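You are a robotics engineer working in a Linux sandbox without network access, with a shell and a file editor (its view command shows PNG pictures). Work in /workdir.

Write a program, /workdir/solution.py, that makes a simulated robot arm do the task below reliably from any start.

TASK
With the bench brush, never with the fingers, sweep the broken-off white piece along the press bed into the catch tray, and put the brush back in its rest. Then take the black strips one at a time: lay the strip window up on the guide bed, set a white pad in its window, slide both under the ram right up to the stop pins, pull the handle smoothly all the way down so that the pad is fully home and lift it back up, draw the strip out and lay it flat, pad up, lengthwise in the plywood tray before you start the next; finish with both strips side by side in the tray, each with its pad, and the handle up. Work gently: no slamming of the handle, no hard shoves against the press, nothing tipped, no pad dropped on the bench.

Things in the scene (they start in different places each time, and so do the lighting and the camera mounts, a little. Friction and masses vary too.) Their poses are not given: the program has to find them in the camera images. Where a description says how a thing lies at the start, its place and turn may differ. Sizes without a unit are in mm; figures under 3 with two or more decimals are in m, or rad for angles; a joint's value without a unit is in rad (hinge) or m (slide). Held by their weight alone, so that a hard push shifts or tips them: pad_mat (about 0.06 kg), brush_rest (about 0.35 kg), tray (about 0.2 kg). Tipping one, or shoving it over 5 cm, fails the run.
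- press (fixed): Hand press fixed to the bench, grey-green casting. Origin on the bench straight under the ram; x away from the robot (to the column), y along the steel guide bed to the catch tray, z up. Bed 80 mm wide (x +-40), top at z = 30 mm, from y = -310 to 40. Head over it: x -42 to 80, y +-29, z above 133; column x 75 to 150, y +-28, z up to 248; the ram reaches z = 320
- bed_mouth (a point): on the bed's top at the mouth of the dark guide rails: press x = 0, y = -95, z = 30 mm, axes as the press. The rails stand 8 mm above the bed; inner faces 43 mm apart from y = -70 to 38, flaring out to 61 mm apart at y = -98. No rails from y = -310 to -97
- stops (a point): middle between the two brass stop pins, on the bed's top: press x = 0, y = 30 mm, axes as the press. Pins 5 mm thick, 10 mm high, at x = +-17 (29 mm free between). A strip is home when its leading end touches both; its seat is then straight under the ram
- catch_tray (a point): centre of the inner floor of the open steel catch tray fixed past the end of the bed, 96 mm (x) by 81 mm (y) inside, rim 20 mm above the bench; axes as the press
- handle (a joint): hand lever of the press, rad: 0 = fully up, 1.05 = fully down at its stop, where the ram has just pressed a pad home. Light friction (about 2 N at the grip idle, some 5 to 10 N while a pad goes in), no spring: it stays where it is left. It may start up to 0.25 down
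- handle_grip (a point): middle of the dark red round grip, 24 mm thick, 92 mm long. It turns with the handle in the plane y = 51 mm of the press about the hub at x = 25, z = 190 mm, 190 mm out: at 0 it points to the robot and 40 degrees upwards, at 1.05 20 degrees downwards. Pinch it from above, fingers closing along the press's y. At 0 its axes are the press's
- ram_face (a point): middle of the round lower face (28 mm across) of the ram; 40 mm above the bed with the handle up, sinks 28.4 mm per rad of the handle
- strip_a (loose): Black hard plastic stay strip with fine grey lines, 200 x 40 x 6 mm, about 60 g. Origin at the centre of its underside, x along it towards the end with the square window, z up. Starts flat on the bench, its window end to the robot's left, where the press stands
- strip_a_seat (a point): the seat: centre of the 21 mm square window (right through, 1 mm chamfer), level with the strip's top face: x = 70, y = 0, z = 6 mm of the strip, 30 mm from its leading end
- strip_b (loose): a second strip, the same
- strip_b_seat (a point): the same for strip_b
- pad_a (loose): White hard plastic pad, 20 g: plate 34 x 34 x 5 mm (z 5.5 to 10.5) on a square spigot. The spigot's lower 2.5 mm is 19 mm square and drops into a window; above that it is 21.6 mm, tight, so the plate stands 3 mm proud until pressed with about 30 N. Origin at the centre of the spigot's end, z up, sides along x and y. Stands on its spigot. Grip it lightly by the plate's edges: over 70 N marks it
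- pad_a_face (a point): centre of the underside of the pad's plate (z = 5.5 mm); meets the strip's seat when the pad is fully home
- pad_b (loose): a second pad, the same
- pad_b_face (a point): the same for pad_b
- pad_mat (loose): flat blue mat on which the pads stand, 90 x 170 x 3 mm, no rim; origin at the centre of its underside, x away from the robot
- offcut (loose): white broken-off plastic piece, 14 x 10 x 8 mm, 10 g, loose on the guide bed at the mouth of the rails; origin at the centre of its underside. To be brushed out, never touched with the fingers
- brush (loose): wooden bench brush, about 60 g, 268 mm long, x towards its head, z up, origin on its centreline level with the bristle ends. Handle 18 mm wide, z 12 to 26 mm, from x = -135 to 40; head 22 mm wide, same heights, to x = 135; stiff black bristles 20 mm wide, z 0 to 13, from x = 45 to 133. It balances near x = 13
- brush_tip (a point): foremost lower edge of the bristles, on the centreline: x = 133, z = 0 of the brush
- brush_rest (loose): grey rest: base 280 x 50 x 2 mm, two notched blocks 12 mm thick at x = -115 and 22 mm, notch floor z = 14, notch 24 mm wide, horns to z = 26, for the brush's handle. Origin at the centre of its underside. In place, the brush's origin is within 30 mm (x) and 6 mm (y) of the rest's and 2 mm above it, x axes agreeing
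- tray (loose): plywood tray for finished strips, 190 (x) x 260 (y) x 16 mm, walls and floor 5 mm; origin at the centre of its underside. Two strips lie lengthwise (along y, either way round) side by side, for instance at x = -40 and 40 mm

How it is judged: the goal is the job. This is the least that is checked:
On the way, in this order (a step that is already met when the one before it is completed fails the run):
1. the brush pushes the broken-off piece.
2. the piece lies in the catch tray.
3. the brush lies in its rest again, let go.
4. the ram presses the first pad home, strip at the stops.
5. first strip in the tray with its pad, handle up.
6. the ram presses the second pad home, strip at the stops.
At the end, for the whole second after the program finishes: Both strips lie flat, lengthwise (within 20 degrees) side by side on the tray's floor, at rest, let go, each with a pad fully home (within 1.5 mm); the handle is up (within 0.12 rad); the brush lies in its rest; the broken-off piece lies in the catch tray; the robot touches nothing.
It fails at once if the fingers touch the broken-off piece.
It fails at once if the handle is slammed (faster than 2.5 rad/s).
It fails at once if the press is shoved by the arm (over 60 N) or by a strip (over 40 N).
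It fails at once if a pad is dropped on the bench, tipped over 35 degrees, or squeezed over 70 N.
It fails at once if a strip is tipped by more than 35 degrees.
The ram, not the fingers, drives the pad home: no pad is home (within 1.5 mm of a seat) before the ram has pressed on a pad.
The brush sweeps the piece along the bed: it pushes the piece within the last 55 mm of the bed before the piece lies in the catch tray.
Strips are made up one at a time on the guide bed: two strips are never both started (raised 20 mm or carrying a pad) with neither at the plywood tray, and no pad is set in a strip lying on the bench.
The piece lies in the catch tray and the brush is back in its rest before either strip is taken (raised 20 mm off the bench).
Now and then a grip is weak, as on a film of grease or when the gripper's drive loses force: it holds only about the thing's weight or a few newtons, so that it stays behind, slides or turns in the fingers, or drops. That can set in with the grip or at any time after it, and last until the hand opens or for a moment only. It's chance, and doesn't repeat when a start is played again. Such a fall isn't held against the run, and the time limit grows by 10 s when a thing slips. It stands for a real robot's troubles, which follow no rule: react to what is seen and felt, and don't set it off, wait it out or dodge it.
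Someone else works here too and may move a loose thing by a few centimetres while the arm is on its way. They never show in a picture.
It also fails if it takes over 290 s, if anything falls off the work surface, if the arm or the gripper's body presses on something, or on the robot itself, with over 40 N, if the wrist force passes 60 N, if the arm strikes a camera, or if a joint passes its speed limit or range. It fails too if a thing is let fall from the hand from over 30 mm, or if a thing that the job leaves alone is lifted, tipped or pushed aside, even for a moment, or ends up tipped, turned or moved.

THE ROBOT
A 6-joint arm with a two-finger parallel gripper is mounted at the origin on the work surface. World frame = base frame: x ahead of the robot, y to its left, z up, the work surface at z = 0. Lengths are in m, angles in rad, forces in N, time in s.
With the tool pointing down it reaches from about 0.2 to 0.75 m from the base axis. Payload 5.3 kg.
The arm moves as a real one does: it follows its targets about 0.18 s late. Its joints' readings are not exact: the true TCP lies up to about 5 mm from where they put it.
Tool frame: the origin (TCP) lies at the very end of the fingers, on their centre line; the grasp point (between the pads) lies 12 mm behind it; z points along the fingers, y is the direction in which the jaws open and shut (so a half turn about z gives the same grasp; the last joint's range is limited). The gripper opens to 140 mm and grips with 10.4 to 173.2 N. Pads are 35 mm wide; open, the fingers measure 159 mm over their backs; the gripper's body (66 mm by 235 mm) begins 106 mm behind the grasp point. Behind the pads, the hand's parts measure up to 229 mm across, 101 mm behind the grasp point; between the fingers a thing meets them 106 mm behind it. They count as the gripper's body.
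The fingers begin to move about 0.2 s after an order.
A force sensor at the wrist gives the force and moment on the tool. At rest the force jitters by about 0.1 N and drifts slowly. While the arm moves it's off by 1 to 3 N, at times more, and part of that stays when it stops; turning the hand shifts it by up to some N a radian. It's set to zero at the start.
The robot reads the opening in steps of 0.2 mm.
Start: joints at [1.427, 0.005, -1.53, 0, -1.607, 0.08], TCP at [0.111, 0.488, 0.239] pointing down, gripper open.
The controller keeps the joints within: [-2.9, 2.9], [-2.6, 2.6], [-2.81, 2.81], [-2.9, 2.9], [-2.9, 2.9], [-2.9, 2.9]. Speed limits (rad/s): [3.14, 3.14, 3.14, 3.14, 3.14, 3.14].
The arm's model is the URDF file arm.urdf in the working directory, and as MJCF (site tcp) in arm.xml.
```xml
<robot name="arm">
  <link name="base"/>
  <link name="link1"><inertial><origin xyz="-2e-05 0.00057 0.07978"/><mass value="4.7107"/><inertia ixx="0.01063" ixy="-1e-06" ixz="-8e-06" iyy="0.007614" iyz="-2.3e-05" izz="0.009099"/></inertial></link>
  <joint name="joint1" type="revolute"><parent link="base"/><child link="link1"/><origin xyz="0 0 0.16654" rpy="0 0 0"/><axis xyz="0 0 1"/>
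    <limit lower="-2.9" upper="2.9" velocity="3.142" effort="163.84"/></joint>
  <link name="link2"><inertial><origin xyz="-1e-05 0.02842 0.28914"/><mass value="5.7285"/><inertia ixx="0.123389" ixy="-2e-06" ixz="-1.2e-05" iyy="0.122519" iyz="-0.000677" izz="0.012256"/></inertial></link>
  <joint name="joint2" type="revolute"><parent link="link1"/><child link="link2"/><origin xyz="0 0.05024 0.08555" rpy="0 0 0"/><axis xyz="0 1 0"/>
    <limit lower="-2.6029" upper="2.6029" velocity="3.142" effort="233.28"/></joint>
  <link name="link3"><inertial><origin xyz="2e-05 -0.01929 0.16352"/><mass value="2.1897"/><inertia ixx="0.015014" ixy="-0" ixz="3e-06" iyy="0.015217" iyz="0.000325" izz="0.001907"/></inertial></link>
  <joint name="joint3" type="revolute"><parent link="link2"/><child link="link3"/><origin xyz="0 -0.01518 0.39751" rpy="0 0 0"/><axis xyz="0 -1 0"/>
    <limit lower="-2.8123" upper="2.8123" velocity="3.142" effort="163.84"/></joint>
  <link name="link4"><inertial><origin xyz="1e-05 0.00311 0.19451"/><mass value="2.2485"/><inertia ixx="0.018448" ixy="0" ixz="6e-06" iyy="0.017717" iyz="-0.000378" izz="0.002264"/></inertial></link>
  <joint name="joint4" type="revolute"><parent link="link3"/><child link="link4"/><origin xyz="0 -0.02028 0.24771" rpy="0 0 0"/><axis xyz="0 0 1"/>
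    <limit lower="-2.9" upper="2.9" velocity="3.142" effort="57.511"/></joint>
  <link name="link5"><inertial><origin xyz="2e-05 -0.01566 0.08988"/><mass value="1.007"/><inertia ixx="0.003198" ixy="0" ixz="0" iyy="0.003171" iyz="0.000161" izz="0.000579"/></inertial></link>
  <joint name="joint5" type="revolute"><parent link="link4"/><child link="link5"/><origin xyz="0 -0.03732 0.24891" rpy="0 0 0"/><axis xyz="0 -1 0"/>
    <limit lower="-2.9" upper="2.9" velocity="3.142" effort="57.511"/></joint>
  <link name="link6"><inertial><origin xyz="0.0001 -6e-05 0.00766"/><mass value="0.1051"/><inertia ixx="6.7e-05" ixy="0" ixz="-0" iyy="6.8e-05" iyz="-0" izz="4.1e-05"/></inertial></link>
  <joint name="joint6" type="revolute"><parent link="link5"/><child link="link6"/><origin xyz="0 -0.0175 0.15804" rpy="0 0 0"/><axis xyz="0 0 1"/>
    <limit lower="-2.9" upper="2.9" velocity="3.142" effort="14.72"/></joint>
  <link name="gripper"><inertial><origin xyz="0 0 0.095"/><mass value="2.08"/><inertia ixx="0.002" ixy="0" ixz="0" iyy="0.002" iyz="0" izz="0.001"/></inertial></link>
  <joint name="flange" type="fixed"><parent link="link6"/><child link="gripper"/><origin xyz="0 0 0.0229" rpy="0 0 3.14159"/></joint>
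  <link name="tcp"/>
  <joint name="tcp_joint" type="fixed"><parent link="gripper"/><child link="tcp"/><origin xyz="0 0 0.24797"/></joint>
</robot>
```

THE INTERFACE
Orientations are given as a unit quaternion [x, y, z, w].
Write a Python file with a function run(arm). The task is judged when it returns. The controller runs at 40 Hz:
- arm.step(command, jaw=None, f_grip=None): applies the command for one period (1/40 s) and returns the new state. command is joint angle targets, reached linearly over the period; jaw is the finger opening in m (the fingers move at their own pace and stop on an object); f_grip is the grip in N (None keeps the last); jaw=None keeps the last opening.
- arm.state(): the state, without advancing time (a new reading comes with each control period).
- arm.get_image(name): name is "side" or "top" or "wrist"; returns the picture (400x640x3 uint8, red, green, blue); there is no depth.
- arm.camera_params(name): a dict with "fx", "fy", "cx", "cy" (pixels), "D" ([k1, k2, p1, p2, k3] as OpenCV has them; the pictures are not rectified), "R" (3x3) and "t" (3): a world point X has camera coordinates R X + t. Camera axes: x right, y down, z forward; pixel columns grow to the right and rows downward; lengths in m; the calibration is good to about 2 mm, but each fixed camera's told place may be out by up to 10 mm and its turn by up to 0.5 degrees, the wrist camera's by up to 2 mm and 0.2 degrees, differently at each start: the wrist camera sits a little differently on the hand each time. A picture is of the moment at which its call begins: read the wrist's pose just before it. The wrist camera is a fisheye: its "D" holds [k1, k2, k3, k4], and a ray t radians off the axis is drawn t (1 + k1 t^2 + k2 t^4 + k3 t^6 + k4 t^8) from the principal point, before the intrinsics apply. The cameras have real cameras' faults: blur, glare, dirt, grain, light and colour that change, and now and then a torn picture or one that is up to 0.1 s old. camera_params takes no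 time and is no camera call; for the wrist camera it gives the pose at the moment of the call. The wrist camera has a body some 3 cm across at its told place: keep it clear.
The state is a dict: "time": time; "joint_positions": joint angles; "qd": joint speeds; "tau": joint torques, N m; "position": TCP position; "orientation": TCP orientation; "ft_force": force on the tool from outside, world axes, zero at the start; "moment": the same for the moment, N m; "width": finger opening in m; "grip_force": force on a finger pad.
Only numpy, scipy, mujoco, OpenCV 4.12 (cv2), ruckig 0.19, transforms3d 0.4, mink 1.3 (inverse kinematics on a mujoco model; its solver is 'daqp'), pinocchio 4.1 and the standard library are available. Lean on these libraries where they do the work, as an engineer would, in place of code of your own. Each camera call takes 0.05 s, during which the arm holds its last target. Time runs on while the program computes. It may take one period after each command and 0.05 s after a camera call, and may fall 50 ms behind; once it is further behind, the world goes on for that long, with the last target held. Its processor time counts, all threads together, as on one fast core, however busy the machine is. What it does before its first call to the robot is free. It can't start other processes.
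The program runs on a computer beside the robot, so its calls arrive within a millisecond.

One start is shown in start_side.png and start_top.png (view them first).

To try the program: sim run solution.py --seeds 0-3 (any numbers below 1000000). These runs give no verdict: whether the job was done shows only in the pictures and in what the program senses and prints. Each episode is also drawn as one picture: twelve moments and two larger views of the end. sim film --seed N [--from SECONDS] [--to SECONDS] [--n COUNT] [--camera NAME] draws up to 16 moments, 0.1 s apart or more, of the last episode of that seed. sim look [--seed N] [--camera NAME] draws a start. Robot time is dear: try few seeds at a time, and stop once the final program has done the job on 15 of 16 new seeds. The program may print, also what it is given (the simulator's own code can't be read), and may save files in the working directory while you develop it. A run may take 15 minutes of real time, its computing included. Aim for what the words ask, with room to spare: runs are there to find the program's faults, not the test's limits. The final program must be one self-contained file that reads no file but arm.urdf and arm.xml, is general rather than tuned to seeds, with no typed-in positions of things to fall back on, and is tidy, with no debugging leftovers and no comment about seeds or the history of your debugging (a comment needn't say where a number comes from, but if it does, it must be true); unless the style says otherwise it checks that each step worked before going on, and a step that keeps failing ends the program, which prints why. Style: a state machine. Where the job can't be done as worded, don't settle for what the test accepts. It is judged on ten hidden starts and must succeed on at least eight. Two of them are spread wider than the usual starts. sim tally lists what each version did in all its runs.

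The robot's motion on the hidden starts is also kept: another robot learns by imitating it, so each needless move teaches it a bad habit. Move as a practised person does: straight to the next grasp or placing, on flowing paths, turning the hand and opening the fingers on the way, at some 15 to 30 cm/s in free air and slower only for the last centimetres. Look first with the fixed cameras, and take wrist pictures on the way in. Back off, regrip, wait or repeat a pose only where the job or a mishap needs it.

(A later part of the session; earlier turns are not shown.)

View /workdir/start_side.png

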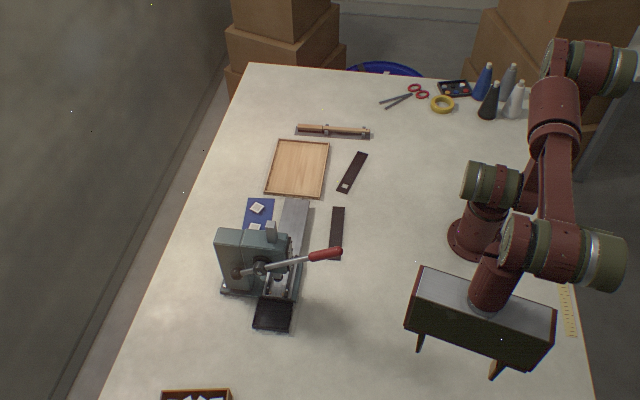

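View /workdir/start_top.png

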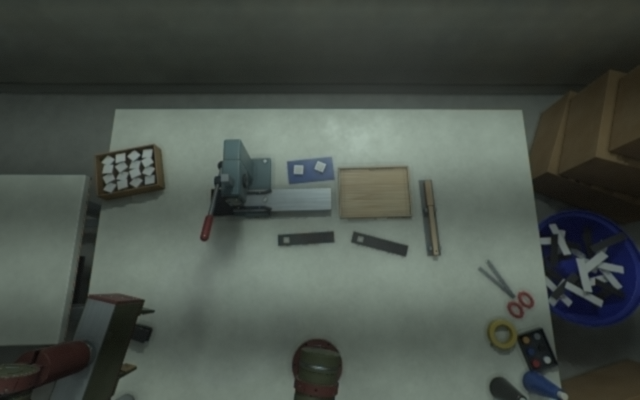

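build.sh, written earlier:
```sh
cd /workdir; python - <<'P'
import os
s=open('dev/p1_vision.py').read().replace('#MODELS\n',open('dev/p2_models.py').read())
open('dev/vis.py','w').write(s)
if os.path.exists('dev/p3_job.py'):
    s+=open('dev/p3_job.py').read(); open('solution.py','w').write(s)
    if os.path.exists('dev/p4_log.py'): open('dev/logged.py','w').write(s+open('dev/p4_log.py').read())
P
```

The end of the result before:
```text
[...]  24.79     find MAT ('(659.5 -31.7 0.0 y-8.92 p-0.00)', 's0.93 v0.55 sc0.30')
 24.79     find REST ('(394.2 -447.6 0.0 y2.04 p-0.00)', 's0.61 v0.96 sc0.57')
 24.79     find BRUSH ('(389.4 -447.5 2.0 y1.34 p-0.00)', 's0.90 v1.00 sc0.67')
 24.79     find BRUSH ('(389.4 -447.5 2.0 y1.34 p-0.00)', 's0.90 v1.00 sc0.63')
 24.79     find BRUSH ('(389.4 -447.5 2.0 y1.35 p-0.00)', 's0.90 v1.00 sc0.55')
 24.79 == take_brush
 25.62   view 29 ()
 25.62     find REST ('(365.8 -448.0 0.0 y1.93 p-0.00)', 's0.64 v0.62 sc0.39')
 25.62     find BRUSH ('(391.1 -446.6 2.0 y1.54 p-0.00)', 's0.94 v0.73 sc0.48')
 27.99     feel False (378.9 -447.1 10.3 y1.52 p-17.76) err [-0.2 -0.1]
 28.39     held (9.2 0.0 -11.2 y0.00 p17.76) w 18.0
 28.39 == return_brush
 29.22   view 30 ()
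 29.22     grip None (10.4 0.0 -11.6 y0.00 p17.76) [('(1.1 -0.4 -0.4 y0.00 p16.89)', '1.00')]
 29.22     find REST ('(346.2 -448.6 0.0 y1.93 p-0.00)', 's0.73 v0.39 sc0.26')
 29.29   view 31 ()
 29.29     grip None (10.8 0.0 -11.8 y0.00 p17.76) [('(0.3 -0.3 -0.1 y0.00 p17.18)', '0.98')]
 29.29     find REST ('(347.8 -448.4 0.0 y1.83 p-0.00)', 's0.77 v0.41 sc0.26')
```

```bash
cd /workdir && python dev/mv.py 20:6 20:17 20:21 20:34 23:6 23:7 23:20 23:24 22:14.5 21:14.5 14:14.5 12:14.5
```

View /workdir/pics/a.png

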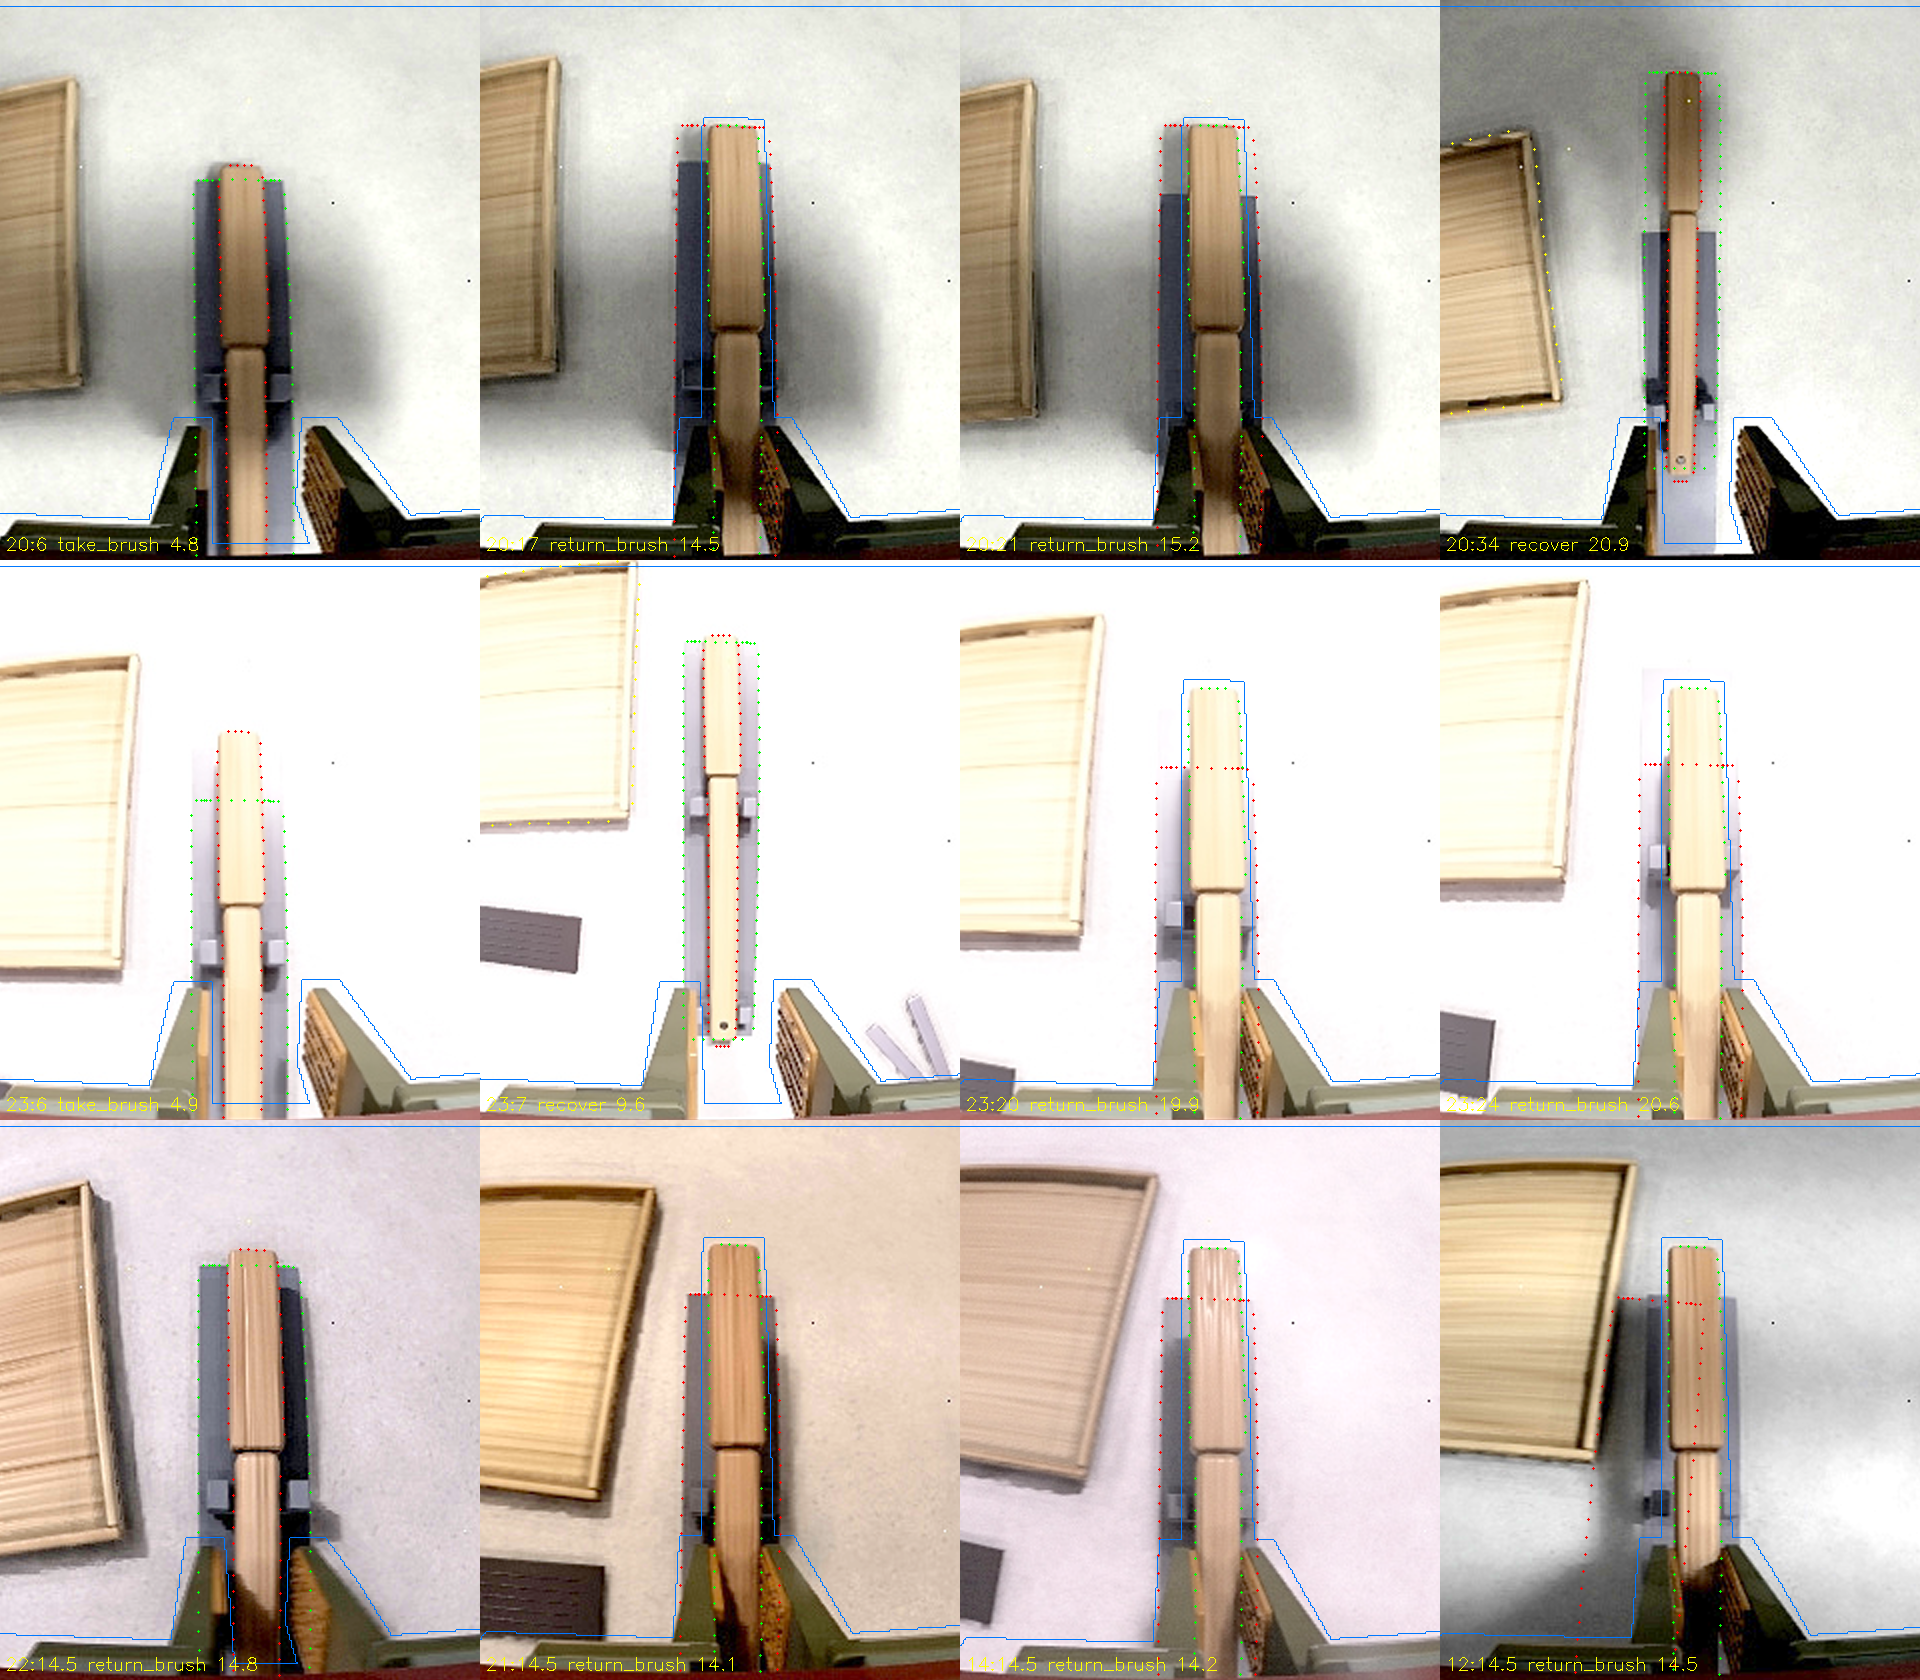

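```bash
cd /workdir && cat > /tmp/e.py <<'EOF'
import sys;sys.path.insert(0,'/workdir/dev');from ed import edit
edit('p3_job.py',
"    def align_fixed_cameras(self):",
'''    def locate_rest(self, view):
        """Update the brush's rest. Shadows and glare mimic its end, so it is taken to have moved only on clear signs."""
        known = level(self.rest.placed, self.floor)
        still = view.fit(REST, known, (0, 2 * MM, 0, 0.01, 0, 0), (3, 2))
        moved = self.find(view, self.rest, known) if still.support < 0.8 else None
        if moved and moved.support > still.support + 0.15:
            if moved.support > 0.85 or abs(between(known, moved.pose)[1, 3]) > 5 * MM:
                self.rest.pose = moved.pose
                return True
        self.rest.pose = known
        return still.support > 0.35 and gap(still.pose, known) < 3 * MM

    def align_fixed_cameras(self):''',
("            if gap(self.brush.pose, self.rest.pose) < 0.04:","        self.astray = not self.brush_in_rest()"),
'''            if self.rest.placed is not None:
                self.locate_rest(view)
            found = self.locate(view, self.brush)
            if self.rest.placed is None:    # at the start the brush shows where its rest is
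                self.rest.pose = level(self.brush.pose, self.floor)
            return found

        hand = self.reach_for(self.brush, [BRUSH_GRASP], 0.040, observe)
        self.rest.placed = self.rest.pose
''',
"            return self.locate(view, self.rest)\n","            return self.locate_rest(view)\n",
("            return (self.locate(view, self.rest, reach=0.015","        self.carry(home())"),
'''            return self.locate_rest(view) and self.locate(view, self.brush, reach=0.03) and self.brush_in_rest()

''',
"        self.set_down(home(), 2.5 * MM, 0.012)","        self.rest.placed = self.rest.pose\n        self.set_down(home(), 2.5 * MM, 0.012)",
"((self.tray, self.stowed), (self.mat, ()), (self.rest, ())):","((self.tray, self.stowed), (self.mat, ())):",
)
EOF
python /tmp/e.py && sh dev/build.sh; cat dev/log.py; ls data/run*.pkl | tr '\n' ' '
cat > dev/rest.py <<'EOF'
import sys,numpy as np,cv2;sys.path[:0]=['/workdir/dev','/workdir']
from log import load
import solution as S
from solution import *
def mk(r):
    v=View(r['img'],dict(fx=r['focal'][0],fy=r['focal'][1],cx=r['centre'][0],cy=r['centre'][1],D=r['D'],R=r['to_camera'][:3,:3],t=r['to_camera'][:3,3]),True); v.clear=r['clear'].copy(); return v
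rng=np.random.default_rng(0)
for s in sys.argv[1:]:
    L=load(s); anchor=None; n=0
    tb=[]
    for r in L['views']:
        if r['state']=='take_brush': tb+= [f[1][0] for f in r['fits'] if f[0]=='BRUSH' and f[1][1]>.75][-1:]
        elif tb: break
    anchor=level(tb[-1],0)
    out=[]
    for r in [r for r in L['views'] if r['state']=='return_brush' and any(f[0]=='REST' for f in r['fits'])][:4]:
        j=Job(None); far=frame(5,5)
        j.press=j.tray=j.mat=Thing(None,[(0,1,0,1,0,1)],far); j.brush=Thing(None,[(0,1,0,1,0,1)],far,.018)
        j.rest=Thing(REST,REST_SOLIDS,anchor); j.rest.placed=anchor
        v=mk(r); st=v.fit(REST,anchor,(0,2*MM,0,.01,0,0),(3,2))
        ok=j.locate_rest(v); d=between(anchor,j.rest.pose)[:2,3]*1e3
        res=''
        for a in np.arange(8)*np.pi/4:
            j.rest.placed=anchor@frame(.025*np.cos(a),.025*np.sin(a)); o=j.locate_rest(mk(r)); e=np.abs(between(anchor,j.rest.pose)[:2,3])
            res+='-' if not o else '+' if e[0]<.008 and e[1]<.003 else 'x' if e[1]<.003 else 'Y'
        out.append('%s s%.2f dy%4.1f (%3.0f %3.0f) %s'%('T' if ok else 'F',st.support,between(anchor,st.pose)[1,3]*1e3,*d,res))
    print(s,' | '.join(out))
EOF
python dev/rest.py 1 2 3 4 5 6 7 8 9 10 11 12 13 14 15 16 17 18 19 20 21 22 23
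```

```text
import pickle,sys,numpy as np,collections
Fit=collections.namedtuple("Fit","pose support seen")
class U(pickle.Unpickler):
    def find_class(s,m,n): return Fit if n=='Fit' else super().find_class(m,n)
def load(s):
    import cv2
    L=U(open(f'/workdir/data/run{s}.pkl','rb')).load()
    for v in L['views']: v['img']=cv2.imdecode(v['img'],1)[...,::-1].copy(); v['clear']=cv2.imdecode(v['clear'],0)
    return L
if __name__=='__main__':
    L=load(sys.argv[1])
    if len(sys.argv)==2: print('\n'.join(L['lines']))
    else:
        import cv2
        ims=[]
        for i in map(int,sys.argv[2:]):
            v=L['views'][i];im=v['img'];im=(255*np.clip(im/np.percentile(im,99),0,1)**.7).astype(np.uint8);k=2
            big=cv2.resize(im,None,fx=k,fy=k,interpolation=cv2.INTER_CUBIC)
            cs,_=cv2.findContours(cv2.resize(v['clear'],None,fx=k,fy=k,interpolation=0),cv2.RETR_LIST,1);cv2.drawContours(big,cs,-1,(0,120,255),1)
            last={n:(f,uv) for n,f,uv in v['fits']}
            for j,(n,(f,uv)) in enumerate(last.items()):
                for u in uv: cv2.circle(big,tuple(np.int32((u+.5)*k)),1,[(255,0,0),(0,255,0),(255,0,255),(255,255,0)][j%4],-1)
            big=big[:600,340:980] if v['fisheye'] else big[200:800,300:940]
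            big=big.copy();cv2.putText(big,f"{i} {v['state']} {v['t']:.1f}",(5,590),0,.6,(255,255,0));ims.append(big)
        ims+=[ims[0]*0]*(-len(ims)%3)
        cv2.imwrite('/workdir/pics/a.png',np.vstack([np.hstack(ims[i:i+3]) for i in range(0,len(ims),3)])[...,::-1])
data/run1.pkl data/run10.pkl data/run11.pkl data/run12.pkl data/run13.pkl data/run14.pkl data/run15.pkl data/run16.pkl data/run17.pkl data/run18.pkl data/run19.pkl data/run2.pkl data/run20.pkl data/run21.pkl data/run22.pkl data/run23.pkl data/run3.pkl data/run4.pkl data/run5.pkl data/run6.pkl data/run7.pkl data/run8.pkl data/run9.pkl 1 T s0.30 dy 0.1 ( -4 -10) YYYYYYYY | T s0.74 dy-0.4 ( -2  -0) ++++++++ | T s0.74 dy-0.3 ( -2  -0) ++++++++ | T s0.58 dy-0.3 ( -3  -0) ++++++++
2 T s0.77 dy-0.9 ( -4  -1) ++++++++ | T s0.55 dy-0.7 ( -3  -1) ++++++++
3 T s0.73 dy-0.1 ( -5   0) ++++++++ | T s0.75 dy-0.0 ( -4   0) ++++++++ | T s0.62 dy-0.2 ( -5  -0) ++++++++
4 T s1.00 dy 0.6 (  0   0) ++++++++ | T s0.95 dy 0.5 (  0   0) ++++++++
5 T s1.00 dy-0.4 (  0   0) ++++++++ | T s0.92 dy-0.3 (  0   0) ++++++++
6 T s0.74 dy 0.1 ( -4   0) ++++++++ | T s0.64 dy-0.0 ( -4   0) ++++++++
7 T s0.70 dy 0.2 (  4   0) ++++++++ | T s0.63 dy 0.2 (  4   0) ++++++++
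8 F s0.31 dy 0.2 ( -0   0) -YYYxYYY | T s0.73 dy 0.3 (  2   0) ++++++++ | T s0.78 dy 0.4 ( -0   0) x+++++++ | T s0.58 dy 0.5 (  2   0) ++++++++
9 T s0.73 dy 0.2 ( -3   0) ++++++++ | T s0.57 dy 0.2 ( -3   0) ++++++++
10 T s1.00 dy 1.0 (  0   0) ++++++++ | T s0.94 dy 1.0 (  0   0) ++++++++
11 T s0.73 dy-0.2 ( -4  -0) ++++++++ | T s0.76 dy-0.1 ( -4  -0) ++++++++
12 T s0.67 dy 1.1 (  4   1) x+-+xYYY | T s0.83 dy 0.7 (  0   0) ++++++++
13 T s0.99 dy-0.4 (  0   0) ++++++++ | T s0.92 dy-0.3 (  0   0) ++++++++ | T s1.00 dy-0.4 (  0   0) ++++++++ | T s0.92 dy-0.3 (  0   0) ++++++++
14 T s0.72 dy 0.6 ( -3   1) ++++++++ | T s0.58 dy 0.5 ( -2   0) ++++++++
15 T s0.68 dy 1.1 (  4   1) ++++++++ | T s0.56 dy 1.1 (  4   1) ++++++++
16 T s0.68 dy 0.3 ( -3   0) ++++++++ | T s0.66 dy 0.2 ( -3   0) ++++++++
17 
18 T s0.74 dy 0.3 ( -4   0) ++++++++ | T s0.72 dy 0.3 ( -4   0) ++++++++
19 T s0.73 dy-0.6 ( -2  -0) ++++++++ | T s0.58 dy-0.6 ( -2  -0) ++++++++
20 T s0.69 dy-2.5 (  0   0) xYYYxYYY | T s1.00 dy-0.6 (  0   0) xxxxxxxx | T s1.00 dy-0.7 (  0   0) xxxxxxxx | T s1.00 dy-0.7 (  0   0) xxxxx+x+
21 T s0.86 dy-0.5 (  0   0) ++++++++ | T s0.87 dy-0.5 (  0   0) ++++++++
22 T s1.00 dy-0.7 (  0   0) ++++x+++ | T s0.62 dy-0.8 ( -2  -1) ++++++++
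23 T s0.54 dy-0.7 (  0   0) xxxxxxxx | T s0.52 dy-0.5 (  0   0) x-xxxxx- | T s0.51 dy-0.4 (  0   0) x-xxxxx- | T s0.58 dy-0.5 (  0   0) x-xxx-x-
```

```bash
cd /workdir && cat > /tmp/e.py <<'EOF'
import sys;sys.path.insert(0,'/workdir/dev');from ed import edit
edit('p3_job.py',
"""            if moved.support > 0.85 or abs(between(known, moved.pose)[1, 3]) > 5 * MM:
""","""            along, across = np.abs(between(known, moved.pose)[:2, 3])
            if across > 4 * MM or (along > 8 * MM and moved.support > 0.85):
""",
'"""Update the brush\'s rest. Shadows and glare mimic its end, so it is taken to have moved only on clear signs."""',
'"""Update the brush\'s rest. Shadows and glare mimic its end, so only clear signs count as a move."""')
EOF
python /tmp/e.py && sh dev/build.sh; python dev/log.py 23 | grep -A22 '== take_handle' ; python dev/log.py 22 | awk '$1>46 && $1<58'; python dev/log.py 21 | awk '$1>55 && $1<64'
```

```text
 46.74 == take_handle
 47.82   view 46 ('side',)
 47.82     handle -0.002
 49.07   view 47 ()
 49.07     gripy -0.4
 50.19 == pull_handle
 52.42     swing True 0.991 dy -0.4
 52.42 == lift_handle
 53.92     swing False -0.013 dy -0.4
 54.92   view 48 ('side',)
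 54.92     handle 0.007
 54.92 == take_strip
 56.64   view 49 ()
 56.64     find PADDED_STRIP ('(515.9 170.5 28.2 y86.64 p-0.00)', 's0.98 v0.40 sc0.22')
 57.14     feel False (511.1 95.8 29.2 y87.49 p-0.03) err [-0.6  0.4]
 57.52     held (74.4 0.0 -0.8 y0.00 p0.05) w 39.4
 57.52 == stow
 58.77   view 50 ()
 58.77     grip None (74.6 0.0 -0.8 y0.00 p0.05) [('(0.2 -0.4 -0.0 y0.00 p0.59)', '1.00')]
 59.29   view 51 ()
 59.29     grip None (74.6 0.0 -0.8 y0.00 p0.05) [('(0.0 -0.4 -0.0 y-0.00 p0.71)', '0.98')]
 59.87   view 52 ()
 59.87     grip None (74.5 0.0 -0.8 y0.00 p0.05) [('(-0.1 -0.4 0.0 y-0.00 p0.56)', '1.00')]
--
 76.54 == take_handle
 77.62   view 64 ('side',)
 77.62     handle 0.008
 78.87   view 65 ()
 78.87     gripy 1.6
 80.02 == pull_handle
 82.22     swing True 0.992 dy 1.6
 82.22 == lift_handle
 83.72     swing False -0.012 dy 1.6
 84.72   view 66 ('side',)
 84.72     handle 0.012
 84.72 == take_strip
 86.44   view 67 ()
 86.44     find PADDED_STRIP ('(515.6 170.5 28.2 y86.69 p-0.00)', 's0.98 v0.40 sc0.24')
 86.94     feel False (510.8 95.8 29.2 y87.42 p-0.03) err [-0.6  0.4]
 87.32     held (74.4 0.0 -0.8 y0.00 p0.05) w 39.4
 87.32 == stow
 88.57   view 68 ()
 88.57     grip None (74.4 0.0 -0.8 y0.00 p0.05) [('(-0.0 -0.6 0.0 y-0.00 p0.41)', '1.00')]
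 89.09   view 69 ()
 89.09     grip None (74.4 0.0 -0.8 y0.00 p0.05) [('(0.1 -0.5 -0.0 y0.00 p0.48)', '1.00')]
 89.62   view 70 ()
 89.62     grip None (74.3 0.0 -0.8 y0.00 p0.05) [('(-0.1 -0.5 0.0 y-0.00 p0.33)', '1.00')]
 46.23   view 34 ()
 46.23     find PADDED_STRIP ('(634.3 -176.0 3.2 y90.80 p-0.00)', 's0.89 v1.00 sc0.36')
 46.23 == next_strip
 46.23 == take_strip
 48.33   view 35 ()
 48.33     find STRIP ('(442.4 83.6 -1.8 y82.65 p-0.00)', 's0.98 v0.86 sc0.42')
 49.48     feel True (442.3 83.8 -1.8 y82.65 p-0.01) err [-0.1  0.2]
 49.48     floor -1.80
 49.96     held (-0.6 0.0 -1.6 y0.00 p0.07) w 39.4
 49.96 == lay_strip
 50.26 ** lay_strip: it slipped from the fingers; trying again.
 50.26 == recover
 52.01   view 36 ()
 52.01     find TRAY ('(592.1 -175.5 -1.8 y1.06 p0.00)', 's1.00 v0.23 sc0.13')
 52.01     find MAT ('(703.9 77.4 -1.8 y0.57 p-0.00)', 's1.00 v1.00 sc0.66')
 52.01     find REST NONE ['0.00/0.00', '0.00/0.00', '0.00/0.00', '0.00/0.00']
 52.01     find STRIP ('(455.5 84.0 -1.8 y77.09 p-0.00)', 's0.93 v1.00 sc0.56')
 52.01     find STRIP ('(455.5 84.0 -1.8 y77.09 p-0.00)', 's0.93 v1.00 sc0.52')
 52.01     find STRIP ('(455.5 84.0 -1.8 y77.09 p-0.00)', 's0.93 v1.00 sc0.46')
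 52.01 == take_strip
 52.82   view 37 ()
 52.82     find STRIP ('(454.7 83.9 -1.8 y76.91 p-0.00)', 's0.94 v0.86 sc0.45')
 55.77     feel True (454.8 83.5 -1.8 y76.93 p0.04) err [ 0.1 -0.4]
 56.24     held (1.1 0.0 -1.8 y0.00 p-0.04) w 39.4
 56.24 == lay_strip
 57.07   view 38 ()
 57.07     grip None (1.1 0.0 -1.8 y0.00 p-0.04) [('(-0.1 0.2 -0.0 y-0.00 p-0.63)', '0.98')]
 55.10   view 41 ()
 55.10     press True (543.1 364.1 -1.8 y-2.56 p-0.00) ['SCR 1.00', 'PRE 0.87'] sc 0.38
 55.10 == take_strip
 56.05   view 42 ()
 56.05     find PADDED_STRIP ('(533.9 149.4 28.2 y87.08 p-0.00)', 's0.88 v1.00 sc0.43')
 56.55     feel False (530.0 72.7 30.4 y87.46 p0.10) err [ 0.3 -1.6]
 56.92     held (75.5 0.0 -0.4 y0.00 p0.02) w 39.9
 56.92 == slide_in
 59.40     feel False (536.7 223.5 29.6 y87.43 p-0.03) err [-0.1 -0.3]
 59.40     home (-0.1 -65.3 31.0 y89.99 p-0.01)
 59.65 ** slide_in: the strip was not felt to reach the stops; trying again.
 59.65 == take_strip
 59.88   view 43 ()
 59.88     find PADDED_STRIP ('(539.9 294.6 28.2 y87.43 p-0.00)', 's0.93 v0.40 sc0.09')
 59.98   view 44 ()
 59.98     find PADDED_STRIP ('(539.9 294.9 28.2 y87.38 p-0.00)', 's0.90 v0.40 sc0.10')
 60.55     feel False (536.0 219.7 28.4 y87.37 p-0.01) err [-0.5 -0.3]
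 60.92     held (75.3 0.0 0.1 y0.00 p0.01) w 39.9
 60.92 == slide_in
 62.02     feel True (536.3 219.8 29.8 y87.46 p0.02) err [-0.4 -1.1]
 62.02     home (-0.4 -69.2 31.6 y90.01 p0.03)
 62.27 == take_handle
 63.35   view 45 ('side',)
 63.35     handle 0.022
```

```bash
cd /workdir && python dev/tk.py 23 49.3 50.5 1; python dev/tk.py 23 79.2 80.2 1; python dev/tk.py 21 56.5 59.5 4;  python dev/tk.py 21 60.9 62.1 2
```

```text
49.32 take_han [405.3 295.9 332.1] [-2.5 14.8] err [1.7 0.1 9.5] F [ 0.4 -0.7  0.5] w 60.0 g 0.0
49.34 take_han [404.7 295.9 329.3] [-2.5 14.8] err [2.0 0.0 9.2] F [ 0.6 -0.7 -0.1] w 60.0 g 0.0
49.37 take_han [404.1 295.9 326.7] [-2.5 14.8] err [ 2.2 -0.1  8.7] F [ 0.1 -0.5 -0.6] w 60.0 g 0.0
49.39 take_han [403.4 296.0 324.3] [-2.5 14.8] err [ 2.3 -0.2  8.2] F [-0.2 -0.8 -0.7] w 60.0 g 0.0
49.42 take_han [402.8 296.0 321.9] [-2.5 14.8] err [ 2.4 -0.3  7.8] F [-0.5 -0.9 -0.9] w 60.0 g 0.0
49.44 take_han [402.2 296.0 319.4] [-2.5 14.8] err [ 2.4 -0.4  7.5] F [-0.7 -0.5 -0.7] w 60.0 g 0.0
49.47 take_han [401.5 296.0 317.0] [-2.5 14.8] err [ 2.5 -0.4  7.4] F [-0.5 -0.2  0.5] w 60.0 g 0.0
49.49 take_han [400.9 296.1 314.6] [-2.5 14.8] err [ 2.5 -0.5  7.3] F [-0.9 -0.5 -0.1] w 60.0 g 0.0
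49.52 take_han [400.3 296.1 312.2] [-2.5 14.8] err [ 2.4 -0.5  7.3] F [-0.8 -0.8 -0.6] w 60.0 g 0.0
49.54 take_han [399.6 296.1 309.8] [-2.5 14.8] err [ 2.4 -0.5  7.3] F [-1.0 -1.4 -0.1] w 60.0 g 0.0
49.57 take_han [399.0 296.1 307.4] [-2.5 14.8] err [ 2.4 -0.5  7.3] F [-0.5 -0.7  0.1] w 60.0 g 0.0
49.59 take_han [398.3 296.2 305.0] [-2.5 14.8] err [ 2.5 -0.5  7.3] F [-0.2 -1.4  0.1] w 60.0 g 0.0
49.62 take_han [397.7 296.2 302.7] [-2.5 14.8] err [ 2.4 -0.5  7.1] F [-0.3 -1.7 -0.5] w 60.0 g 0.0
49.64 take_han [397.2 296.2 300.6] [-2.5 14.8] err [ 2.3 -0.5  6.9] F [-0.9 -0.9 -0.6] w 60.0 g 0.0
49.67 take_han [396.7 296.2 298.8] [-2.5 14.8] err [ 2.2 -0.5  6.3] F [-0.7 -0.4 -0.8] w 60.0 g 0.0
49.69 take_han [396.4 296.3 297.5] [-2.5 14.8] err [ 1.9 -0.5  5.4] F [-1.1 -0.9 -1.1] w 60.0 g 0.0
49.72 take_han [396.1 296.3 296.6] [-2.5 14.8] err [ 1.7 -0.5  4.2] F [-0.7 -0.8 -1.0] w 60.0 g 0.0
49.74 take_han [396.0 296.3 296.1] [-2.5 14.8] err [ 1.4 -0.4  3.0] F [-0.1 -1.0 -1.1] w 60.0 g 0.0
49.77 take_han [396.0 296.3 295.9] [-2.5 14.8] err [ 1.1 -0.5  1.8] F [-0.4 -1.7 -1.1] w 60.0 g 0.0
49.79 take_han [395.9 296.3 295.8] [-2.5 14.8] err [ 0.9 -0.5  0.9] F [-0.6 -1.5 -1.2] w 60.0 g 0.0
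49.82 take_han [395.9 296.3 295.8] [-2.5 14.8] err [ 0.7 -0.5  0.2] F [-0.7 -1.5 -0.8] w 60.0 g 0.0
49.84 take_han [395.9 296.3 295.8] [-2.5 14.8] err [ 0.6 -0.5 -0.2] F [-0.8 -1.3 -0.7] w 60.0 g 0.0
49.87 take_han [395.9 296.3 295.8] [-2.5 14.8] err [ 0.6 -0.5 -0.4] F [-0.7 -1.1 -0.6] w 60.0 g 0.0
49.89 take_han [395.9 296.3 295.8] [-2.5 14.8] err [ 0.5 -0.5 -0.4] F [-0.8 -1.2 -0.3] w 60.0 g 0.0
49.92 take_han [395.9 296.3 295.8] [-2.5 14.8] err [ 0.5 -0.5 -0.3] F [-0.7 -1.1 -0.2] w 60.0 g 0.0
49.94 take_han [395.9 296.3 295.8] [-2.5 14.8] err [ 0.5 -0.5 -0.3] F [-0.9 -0.9 -0.1] w 60.0 g 0.0
49.97 take_han [395.9 296.3 295.8] [-2.5 14.8] err [ 0.5 -0.5 -0.2] F [-0.7 -1.0  0.0] w 57.8 g 0.0
49.99 take_han [395.9 296.3 295.8] [-2.5 14.8] err [ 0.5 -0.5 -0.1] F [-0.7 -1.0 -0.1] w 53.4 g 0.0
50.02 take_han [395.9 296.3 295.8] [-2.5 14.8] err [ 0.5 -0.5 -0.1] F [-0.7 -1.1 -0.0] w 48.0 g 0.0
50.04 take_han [395.9 296.3 295.8] [-2.5 14.8] err [ 0.5 -0.5 -0.0] F [-0.6 -1.1 -0.1] w 41.4 g 0.0
50.07 take_han [395.9 296.3 295.8] [-2.5 14.8] err [ 0.5 -0.5  0.0] F [-0.6 -1.1 -0.1] w 34.6 g 0.0
50.09 take_han [395.9 296.3 295.8] [-2.5 14.8] err [ 0.5 -0.5  0.0] F [-0.6 -1.1 -0.0] w 27.6 g 0.0
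50.12 take_han [395.9 296.3 295.8] [-2.5 14.8] err [ 0.5 -0.2  0.0] F [-2.3  2.0  4.6] w 23.9 g 15.8
50.14 take_han [395.9 296.3 295.8] [-2.5 14.8] err [ 0.5 -0.2 -0.0] F [-2.6  2.1  0.8] w 23.9 g 9.4
50.17 take_han [395.9 296.3 295.8] [-2.5 14.8] err [ 0.5 -0.2  0.0] F [-2.3  2.0  0.2] w 23.9 g 11.4
50.19 take_han [395.9 296.3 295.8] [-2.5 14.8] err [ 0.5 -0.2  0.0] F [-2.4  2.0  0.0] w 23.9 g 10.9
50.22 pull_han [395.9 296.3 295.8] [-2.5 14.8] err [ 0.5 -0.2  0.0] F [-2.4  1.8  0.2] w 23.7 g 24.8
50.24 pull_han [395.8 296.3 295.7] [-2.5 14.7] err [ 0.6 -0.2  0.1] F [-2.4  1.6  0.2] w 23.7 g 24.1
50.27 pull_han [395.6 296.3 295.4] [-2.5 14.6] err [ 0.8 -0.3  0.4] F [-2.4  1.9  0.4] w 23.7 g 24.0
50.29 pull_han [395.3 296.3 294.9] [-2.5 14.4] err [ 1.2 -0.3  0.9] F [1.0 2.2 1.2] w 23.7 g 24.0
50.32 pull_han [394.6 296.4 294.0] [-2.5 14.1] err [ 1.6 -0.3  1.6] F [ 2.9 -2.4  0.0] w 23.7 g 24.0
50.34 pull_han [393.7 296.4 292.7] [-2.5 13.6] err [ 2.1 -0.3  2.4] F [ 3.2 -4.1  0.5] w 23.7 g 24.0
50.37 pull_han [392.5 296.5 290.9] [-2.5 12.9] err [ 2.8 -0.3  3.4] F [ 2.1 -4.0  2.4] w 23.7 g 24.0
50.39 pull_han [391.1 296.5 288.8] [-2.5 12.1] err [ 3.5 -0.3  4.5] F [ 1.6 -4.2  3.8] w 23.7 g 24.0
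50.42 pull_han [389.5 296.6 286.3] [-2.5 11.2] err [ 4.2 -0.4  5.7] F [ 1.3 -4.7  4.4] w 23.7 g 24.0
50.44 pull_han [387.8 296.6 283.6] [-2.5 10.2] err [ 4.7 -0.4  6.8] F [ 1.2 -5.0  4.4] w 23.7 g 24.0
50.47 pull_han [386.1 296.7 280.7] [-2.5  9.2] err [ 5.1 -0.4  7.7] F [ 0.5 -4.6  3.7] w 23.7 g 24.0
50.49 pull_han [384.4 296.7 277.7] [-2.5  8.1] err [ 5.3 -0.4  8.4] F [ 0.4 -4.4  4.1] w 23.7 g 24.0
79.22 take_han [401.7 298.2 320.7] [-2.6 14.3] err [1.4 0.9 7.9] F [ 0.1 -0.9 -0.7] w 60.0 g 0.0
79.24 take_han [401.1 298.2 318.3] [-2.6 14.3] err [1.4 0.9 7.5] F [-0.1 -0.7 -0.9] w 60.0 g 0.0
79.27 take_han [400.5 298.2 315.8] [-2.6 14.3] err [1.4 0.9 7.3] F [ 0.5 -0.7 -0.5] w 60.0 g 0.0
79.29 take_han [399.9 298.3 313.4] [-2.6 14.3] err [1.4 0.8 7.2] F [ 0.2 -0.8 -0.5] w 60.0 g 0.0
79.32 take_han [399.3 298.3 311.0] [-2.6 14.3] err [1.5 0.8 7.1] F [ 0.1 -1.3 -0.4] w 60.0 g 0.0
79.34 take_han [398.7 298.3 308.6] [-2.6 14.3] err [1.4 0.8 7.1] F [-0.0 -1.2 -0.1] w 60.0 g 0.0
79.37 take_han [398.0 298.3 306.1] [-2.6 14.3] err [1.5 0.8 7.1] F [-0.3 -1.1  0.2] w 60.0 g 0.0
79.39 take_han [397.4 298.4 303.7] [-2.6 14.3] err [1.5 0.8 7.1] F [-0.3 -1.4  0.0] w 60.0 g 0.0
79.42 take_han [396.8 298.4 301.4] [-2.6 14.3] err [1.4 0.8 7.0] F [-0.4 -1.1  0.1] w 60.0 g 0.0
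79.44 take_han [396.3 298.4 299.3] [-2.6 14.3] err [1.3 0.7 6.7] F [-0.6 -1.0 -0.4] w 60.0 g 0.0
79.47 take_han [395.9 298.4 297.6] [-2.6 14.3] err [1.2 0.8 6.1] F [-1.2 -1.6 -0.2] w 60.0 g 0.0
79.49 take_han [395.5 298.5 296.2] [-2.6 14.3] err [1.0 0.7 5.2] F [-1.4 -1.6 -1.1] w 60.0 g 0.0
79.52 take_han [395.3 298.5 295.4] [-2.6 14.3] err [0.8 0.7 4.1] F [-1.3 -1.6 -1.3] w 60.0 g 0.0
79.54 take_han [395.2 298.5 294.9] [-2.6 14.3] err [0.5 0.7 2.8] F [-1.1 -1.6 -1.3] w 60.0 g 0.0
79.57 take_han [395.1 298.5 294.6] [-2.6 14.3] err [0.3 0.6 1.7] F [-1.2 -1.5 -1.8] w 60.0 g 0.0
79.59 take_han [395.1 298.5 294.6] [-2.6 14.3] err [0.2 0.5 0.8] F [-1.0 -1.3 -1.8] w 60.0 g 0.0
79.62 take_han [395.1 298.5 294.6] [-2.6 14.3] err [0.0 0.4 0.1] F [-0.8 -1.3 -1.4] w 60.0 g 0.0
79.64 take_han [395.1 298.5 294.6] [-2.6 14.3] err [-0.0  0.3 -0.2] F [-0.8 -1.2 -0.9] w 60.0 g 0.0
79.67 take_han [395.1 298.5 294.6] [-2.6 14.3] err [-0.1  0.2 -0.4] F [-0.7 -1.2 -0.9] w 60.0 g 0.0
79.69 take_han [395.1 298.5 294.6] [-2.6 14.3] err [-0.1  0.2 -0.4] F [-0.7 -1.2 -0.5] w 60.0 g 0.0
79.72 take_han [395.1 298.5 294.6] [-2.6 14.3] err [-0.0  0.2 -0.4] F [-0.8 -1.1 -0.2] w 60.0 g 0.0
79.74 take_han [395.1 298.5 294.6] [-2.6 14.3] err [-0.0  0.2 -0.3] F [-0.9 -1.3 -0.2] w 60.0 g 0.0
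79.77 take_han [395.1 298.5 294.6] [-2.6 14.3] err [ 0.0  0.2 -0.2] F [-0.8 -1.1 -0.2] w 57.8 g 0.0
79.79 take_han [395.1 298.5 294.6] [-2.6 14.3] err [ 0.0  0.2 -0.2] F [-0.8 -1.3 -0.3] w 53.4 g 0.0
79.82 take_han [395.1 298.5 294.6] [-2.6 14.3] err [ 0.0  0.1 -0.1] F [-0.8 -1.2 -0.2] w 48.0 g 0.0
79.84 take_han [395.1 298.5 294.6] [-2.6 14.3] err [ 0.0  0.2 -0.0] F [-0.8 -1.2 -0.3] w 41.4 g 0.0
79.87 take_han [395.1 298.5 294.6] [-2.6 14.3] err [-0.0  0.1 -0.0] F [-0.8 -1.3 -0.2] w 34.6 g 0.0
79.89 take_han [395.1 298.5 294.6] [-2.6 14.3] err [-0.0 -0.1  0.0] F [ 0.3 -3.9 -1.5] w 27.8 g 14.7
79.92 take_han [395.1 298.5 294.6] [-2.6 14.3] err [ 0.0 -1.1 -0.1] F [-11.1 -23.1   7.3] w 25.8 g 10.9
79.94 take_han [395.1 298.3 294.6] [-2.6 14.3] err [ 0.1 -1.8 -0.1] F [-14.6 -23.4   7.5] w 24.1 g 11.0
79.97 take_han [395.1 298.0 294.6] [-2.6 14.3] err [ 0.1 -1.7 -0.0] F [-10.1 -16.0   3.3] w 23.9 g 11.8
79.99 take_han [395.1 297.9 294.6] [-2.6 14.3] err [ 0.1 -1.6  0.0] F [ -8.5 -14.7   2.5] w 23.9 g 11.2
80.02 take_han [395.1 297.8 294.6] [-2.6 14.3] err [ 0.1 -1.5  0.1] F [ -6.4 -13.6   1.4] w 23.9 g 11.0
80.04 pull_han [395.0 297.7 294.6] [-2.6 14.3] err [ 0.2 -1.4  0.0] F [ -4.5 -13.2   1.1] w 23.7 g 25.0
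80.07 pull_han [394.9 297.6 294.5] [-2.6 14.3] err [ 0.3 -1.3  0.1] F [ -4.8 -10.1   0.5] w 23.7 g 24.0
80.09 pull_han [394.7 297.5 294.2] [-2.6 14.2] err [ 0.5 -1.3  0.4] F [-2.5 -6.7  0.5] w 23.7 g 24.0
80.12 pull_han [394.3 297.5 293.7] [-2.6 14.0] err [ 0.8 -1.3  0.9] F [ 0.6 -4.8  0.1] w 23.7 g 24.0
80.14 pull_han [393.7 297.5 292.8] [-2.6 13.6] err [ 1.4 -1.3  1.6] F [-0.7 -4.0  1.6] w 23.7 g 24.0
80.17 pull_han [392.8 297.5 291.5] [-2.6 13.1] err [ 2.0 -1.3  2.5] F [ 0.8 -6.6  2.0] w 23.7 g 24.0
80.19 pull_han [391.6 297.6 289.7] [-2.6 12.5] err [ 2.6 -1.4  3.6] F [-0.0 -6.2  2.5] w 23.7 g 24.0
56.50 take_str [529.8  74.3  29.4] [87.4  0.0] err [ 0.5 -1.5  2.6] F [-0.1  0.2 -0.4] w 56.1 g 0.0
56.60 take_str [529.8  74.3  29.4] [87.4  0.0] err [ 0.1 -1.6 -0.1] F [ 0.0 -0.6 -0.5] w 56.1 g 0.0
56.70 take_str [529.8  74.3  29.4] [87.4  0.0] err [-0.1 -0.8 -0.8] F [ 0.2 -0.4 -0.2] w 56.1 g 0.0
56.80 take_str [529.8  74.3  29.4] [87.4  0.0] err [-0.2 -0.6 -0.8] F [ 0.2 -0.1  0.0] w 49.5 g 0.0
56.90 take_str [529.8  74.3  29.4] [87.4  0.0] err [-0.2 -0.5 -0.8] F [ 0.3 -1.4  0.4] w 39.9 g 15.0
57.00 slide_in [530.1  74.8  29.5] [87.4 -0.0] err [-0.5 -0.7 -0.9] F [ 0.3 -0.8  0.1] w 39.9 g 15.0
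57.10 slide_in [530.4  80.4  29.6] [87.4 -0.0] err [-1.2 -4.0 -1.0] F [ 0.8 -1.9  0.2] w 39.9 g 5.6
57.20 slide_in [530.9  92.3  29.6] [87.4 -0.0] err [-1.0 -8.1 -0.6] F [-0.1 -2.1 -0.1] w 39.9 g 5.4
57.30 slide_in [531.5 105.2  29.6] [87.4 -0.0] err [-0.4 -9.0  0.1] F [-0.3 -0.4 -0.0] w 39.9 g 5.4
57.40 slide_in [532.1 118.2  29.6] [87.4 -0.0] err [-0.6 -9.2  0.4] F [ 0.3 -0.4  0.1] w 39.9 g 5.4
57.50 slide_in [532.7 131.2  29.6] [87.4 -0.0] err [-0.6 -9.4  0.4] F [ 0.4 -0.4 -0.2] w 39.9 g 5.4
57.60 slide_in [533.3 144.2  29.6] [87.4 -0.0] err [-0.5 -9.6  0.3] F [ 0.1 -0.8 -0.2] w 39.9 g 5.4
57.70 slide_in [533.8 157.2  29.6] [87.4 -0.0] err [-0.5 -9.9  0.2] F [ 0.5  0.2 -0.7] w 39.9 g 5.4
57.80 slide_in [534.4 170.2  29.6] [87.4 -0.0] err [ -0.5 -10.1   0.2] F [ 0.4  0.1 -1.2] w 39.9 g 5.4
57.90 slide_in [535.0 183.2  29.6] [87.4 -0.0] err [ -0.5 -10.2   0.1] F [-0.4 -0.7 -0.2] w 39.9 g 5.4
58.00 slide_in [535.6 196.2  29.6] [87.4 -0.0] err [ -0.5 -10.3   0.1] F [-1.0 -0.7  0.2] w 39.9 g 5.4
58.10 slide_in [536.1 207.7  29.6] [87.4 -0.0] err [-0.5 -9.0  0.0] F [ 0.4  0.1 -0.4] w 39.9 g 5.4
58.20 slide_in [536.3 213.1  29.6] [87.4 -0.0] err [-0.2 -4.2  0.0] F [ 0.3  0.3 -0.1] w 39.9 g 5.4
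58.30 slide_in [536.4 214.3  29.6] [87.4 -0.0] err [-0.2 -0.9 -0.0] F [-0.0  0.3 -0.3] w 39.9 g 5.4
58.40 slide_in [536.4 215.2  29.6] [87.4 -0.0] err [-0.2 -0.5 -0.1] F [-0.1 -0.2 -0.3] w 39.9 g 5.4
58.50 slide_in [536.5 216.1  29.6] [87.4 -0.0] err [-0.2 -0.7 -0.0] F [ 0.1 -0.6 -0.5] w 39.9 g 5.4
58.60 slide_in [536.5 217.0  29.6] [87.4 -0.0] err [-0.1 -0.8  0.0] F [ 0.1 -0.5 -0.2] w 39.9 g 5.4
58.70 slide_in [536.6 217.9  29.6] [87.4 -0.0] err [-0.1 -0.8  0.0] F [-0.1 -0.6 -0.1] w 39.9 g 5.4
58.80 slide_in [536.6 218.8  29.6] [87.4 -0.0] err [-0.0 -0.7  0.0] F [-0.1 -0.4 -0.2] w 39.9 g 5.4
58.90 slide_in [536.6 219.7  29.6] [87.4 -0.0] err [-0.1 -0.7  0.0] F [-0.2 -0.4 -0.3] w 39.9 g 5.4
59.00 slide_in [536.7 220.6  29.6] [87.4 -0.0] err [-0.1 -0.7  0.0] F [-0.2 -0.9 -0.1] w 39.9 g 5.4
59.10 slide_in [536.7 221.5  29.6] [87.4 -0.0] err [-0.1 -0.7  0.0] F [ 0.0 -0.7 -0.1] w 39.9 g 5.4
59.20 slide_in [536.8 222.4  29.6] [87.4 -0.0] err [-0.1 -0.6  0.0] F [ 0.0 -1.1 -0.1] w 39.9 g 5.4
59.30 slide_in [536.8 223.3  29.6] [87.4 -0.0] err [-0.1 -0.7 -0.0] F [-0.0 -0.9  0.1] w 39.9 g 5.4
59.40 slide_in [536.8 223.8  29.6] [87.4 -0.0] err [-0.1 -0.3 -0.0] F [-0.1 -0.6  0.0] w 39.9 g 5.4
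59.50 slide_in [536.8 223.8  29.6] [87.4 -0.0] err [-0.1  0.1 -0.0] F [-0.1 -0.6  0.2] w 39.9 g 5.4
60.90 take_str [536.5 219.9  29.4] [87.4  0.0] err [-0.2 -0.2 -1.3] F [ 0.2 -0.2  0.8] w 39.9 g 15.7
60.95 slide_in [536.5 219.9  29.4] [87.4 -0.0] err [-0.3 -0.2 -1.3] F [0.0 0.1 0.7] w 39.9 g 15.7
61.00 slide_in [536.5 219.4  29.4] [87.4 -0.0] err [-0.2  0.1 -1.3] F [0.0 0.3 0.3] w 39.9 g 15.2
61.05 slide_in [536.5 217.9  29.3] [87.4 -0.0] err [-0.1  1.5 -1.2] F [-0.5  1.5 -0.3] w 39.9 g 15.1
61.10 slide_in [536.4 215.7  29.2] [87.4 -0.0] err [ 0.2  3.0 -1.1] F [-0.1  1.1 -1.8] w 39.9 g 15.0
61.15 slide_in [536.4 214.0  29.1] [87.4 -0.0] err [ 0.9  3.4 -0.3] F [ 0.5  0.2 -0.6] w 39.9 g 15.0
61.20 slide_in [536.4 213.7  29.1] [87.4 -0.0] err [1.1 2.2 0.1] F [ 0.7 -0.7 -0.2] w 39.9 g 15.0
61.25 slide_in [536.4 214.0  29.1] [87.4 -0.0] err [1.1 0.7 0.4] F [ 0.1 -1.2 -0.5] w 39.9 g 15.0
61.30 slide_in [536.4 214.5  29.1] [87.4 -0.0] err [1.0 0.2 0.4] F [ 0.3  0.8 -0.7] w 39.9 g 15.0
61.35 slide_in [536.4 214.9  29.1] [87.4 -0.0] err [ 1.0 -0.3  0.4] F [ 0.0  0.4 -0.5] w 39.9 g 15.0
61.40 slide_in [536.4 215.4  29.1] [87.4 -0.0] err [ 1.0 -0.7  0.4] F [ 0.3  0.3 -0.7] w 39.9 g 15.0
61.45 slide_in [536.5 215.8  29.1] [87.4 -0.0] err [ 0.9 -1.2  0.4] F [ 0.0  0.0 -0.8] w 39.9 g 15.0
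61.50 slide_in [536.5 216.3  29.1] [87.4 -0.0] err [ 0.9 -1.5  0.4] F [ 0.1 -0.3 -1.1] w 39.9 g 15.0
61.55 slide_in [536.5 216.7  29.1] [87.4 -0.0] err [ 0.7 -1.6  0.4] F [ 0.1  0.1 -1.1] w 39.9 g 15.0
61.60 slide_in [536.5 217.2  29.1] [87.4 -0.0] err [ 0.5 -1.5  0.5] F [ 0.4  0.0 -0.7] w 39.9 g 15.0
61.65 slide_in [536.5 217.6  29.1] [87.4 -0.0] err [ 0.3 -1.5  0.4] F [ 0.4 -0.3 -0.8] w 39.9 g 15.0
61.70 slide_in [536.6 218.1  29.1] [87.4 -0.0] err [-0.2 -1.5  0.5] F [-0.1 -0.0 -0.7] w 39.9 g 15.0
61.75 slide_in [536.6 218.5  29.1] [87.4 -0.0] err [-0.9 -1.7  0.4] F [ 0.0 -0.1 -0.9] w 39.9 g 15.0
61.80 slide_in [536.6 219.0  29.1] [87.4 -0.0] err [-0.9 -1.5  0.7] F [ 0.2 -0.1 -0.9] w 39.9 g 15.0
61.85 slide_in [536.6 219.4  29.1] [87.4 -0.0] err [-0.7 -1.2  1.1] F [-0.0 -0.2  0.4] w 39.9 g 15.0
61.90 slide_in [536.6 219.9  29.1] [87.4 -0.0] err [-0.5 -1.0  1.2] F [ 0.1 -0.1 -0.6] w 39.9 g 15.0
61.95 slide_in [536.7 220.3  29.1] [87.4 -0.0] err [-0.4 -0.9  1.1] F [ 0.2  0.1 -0.8] w 39.9 g 15.0
62.00 slide_in [536.7 220.8  29.1] [87.4 -0.0] err [-0.3 -1.0  0.9] F [-0.3 -4.5 -0.1] w 39.9 g 15.0
62.05 slide_in [536.3 219.8  29.8] [87.5  0.0] err [-0.0  0.0 -0.2] F [ 0.6 -6.2 -0.3] w 39.9 g 15.0
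62.10 slide_in [536.3 219.8  29.8] [87.5  0.0] err [-0.3 -0.0 -0.2] F [ 1.1 -3.7  1.0] w 39.9 g 15.0
```

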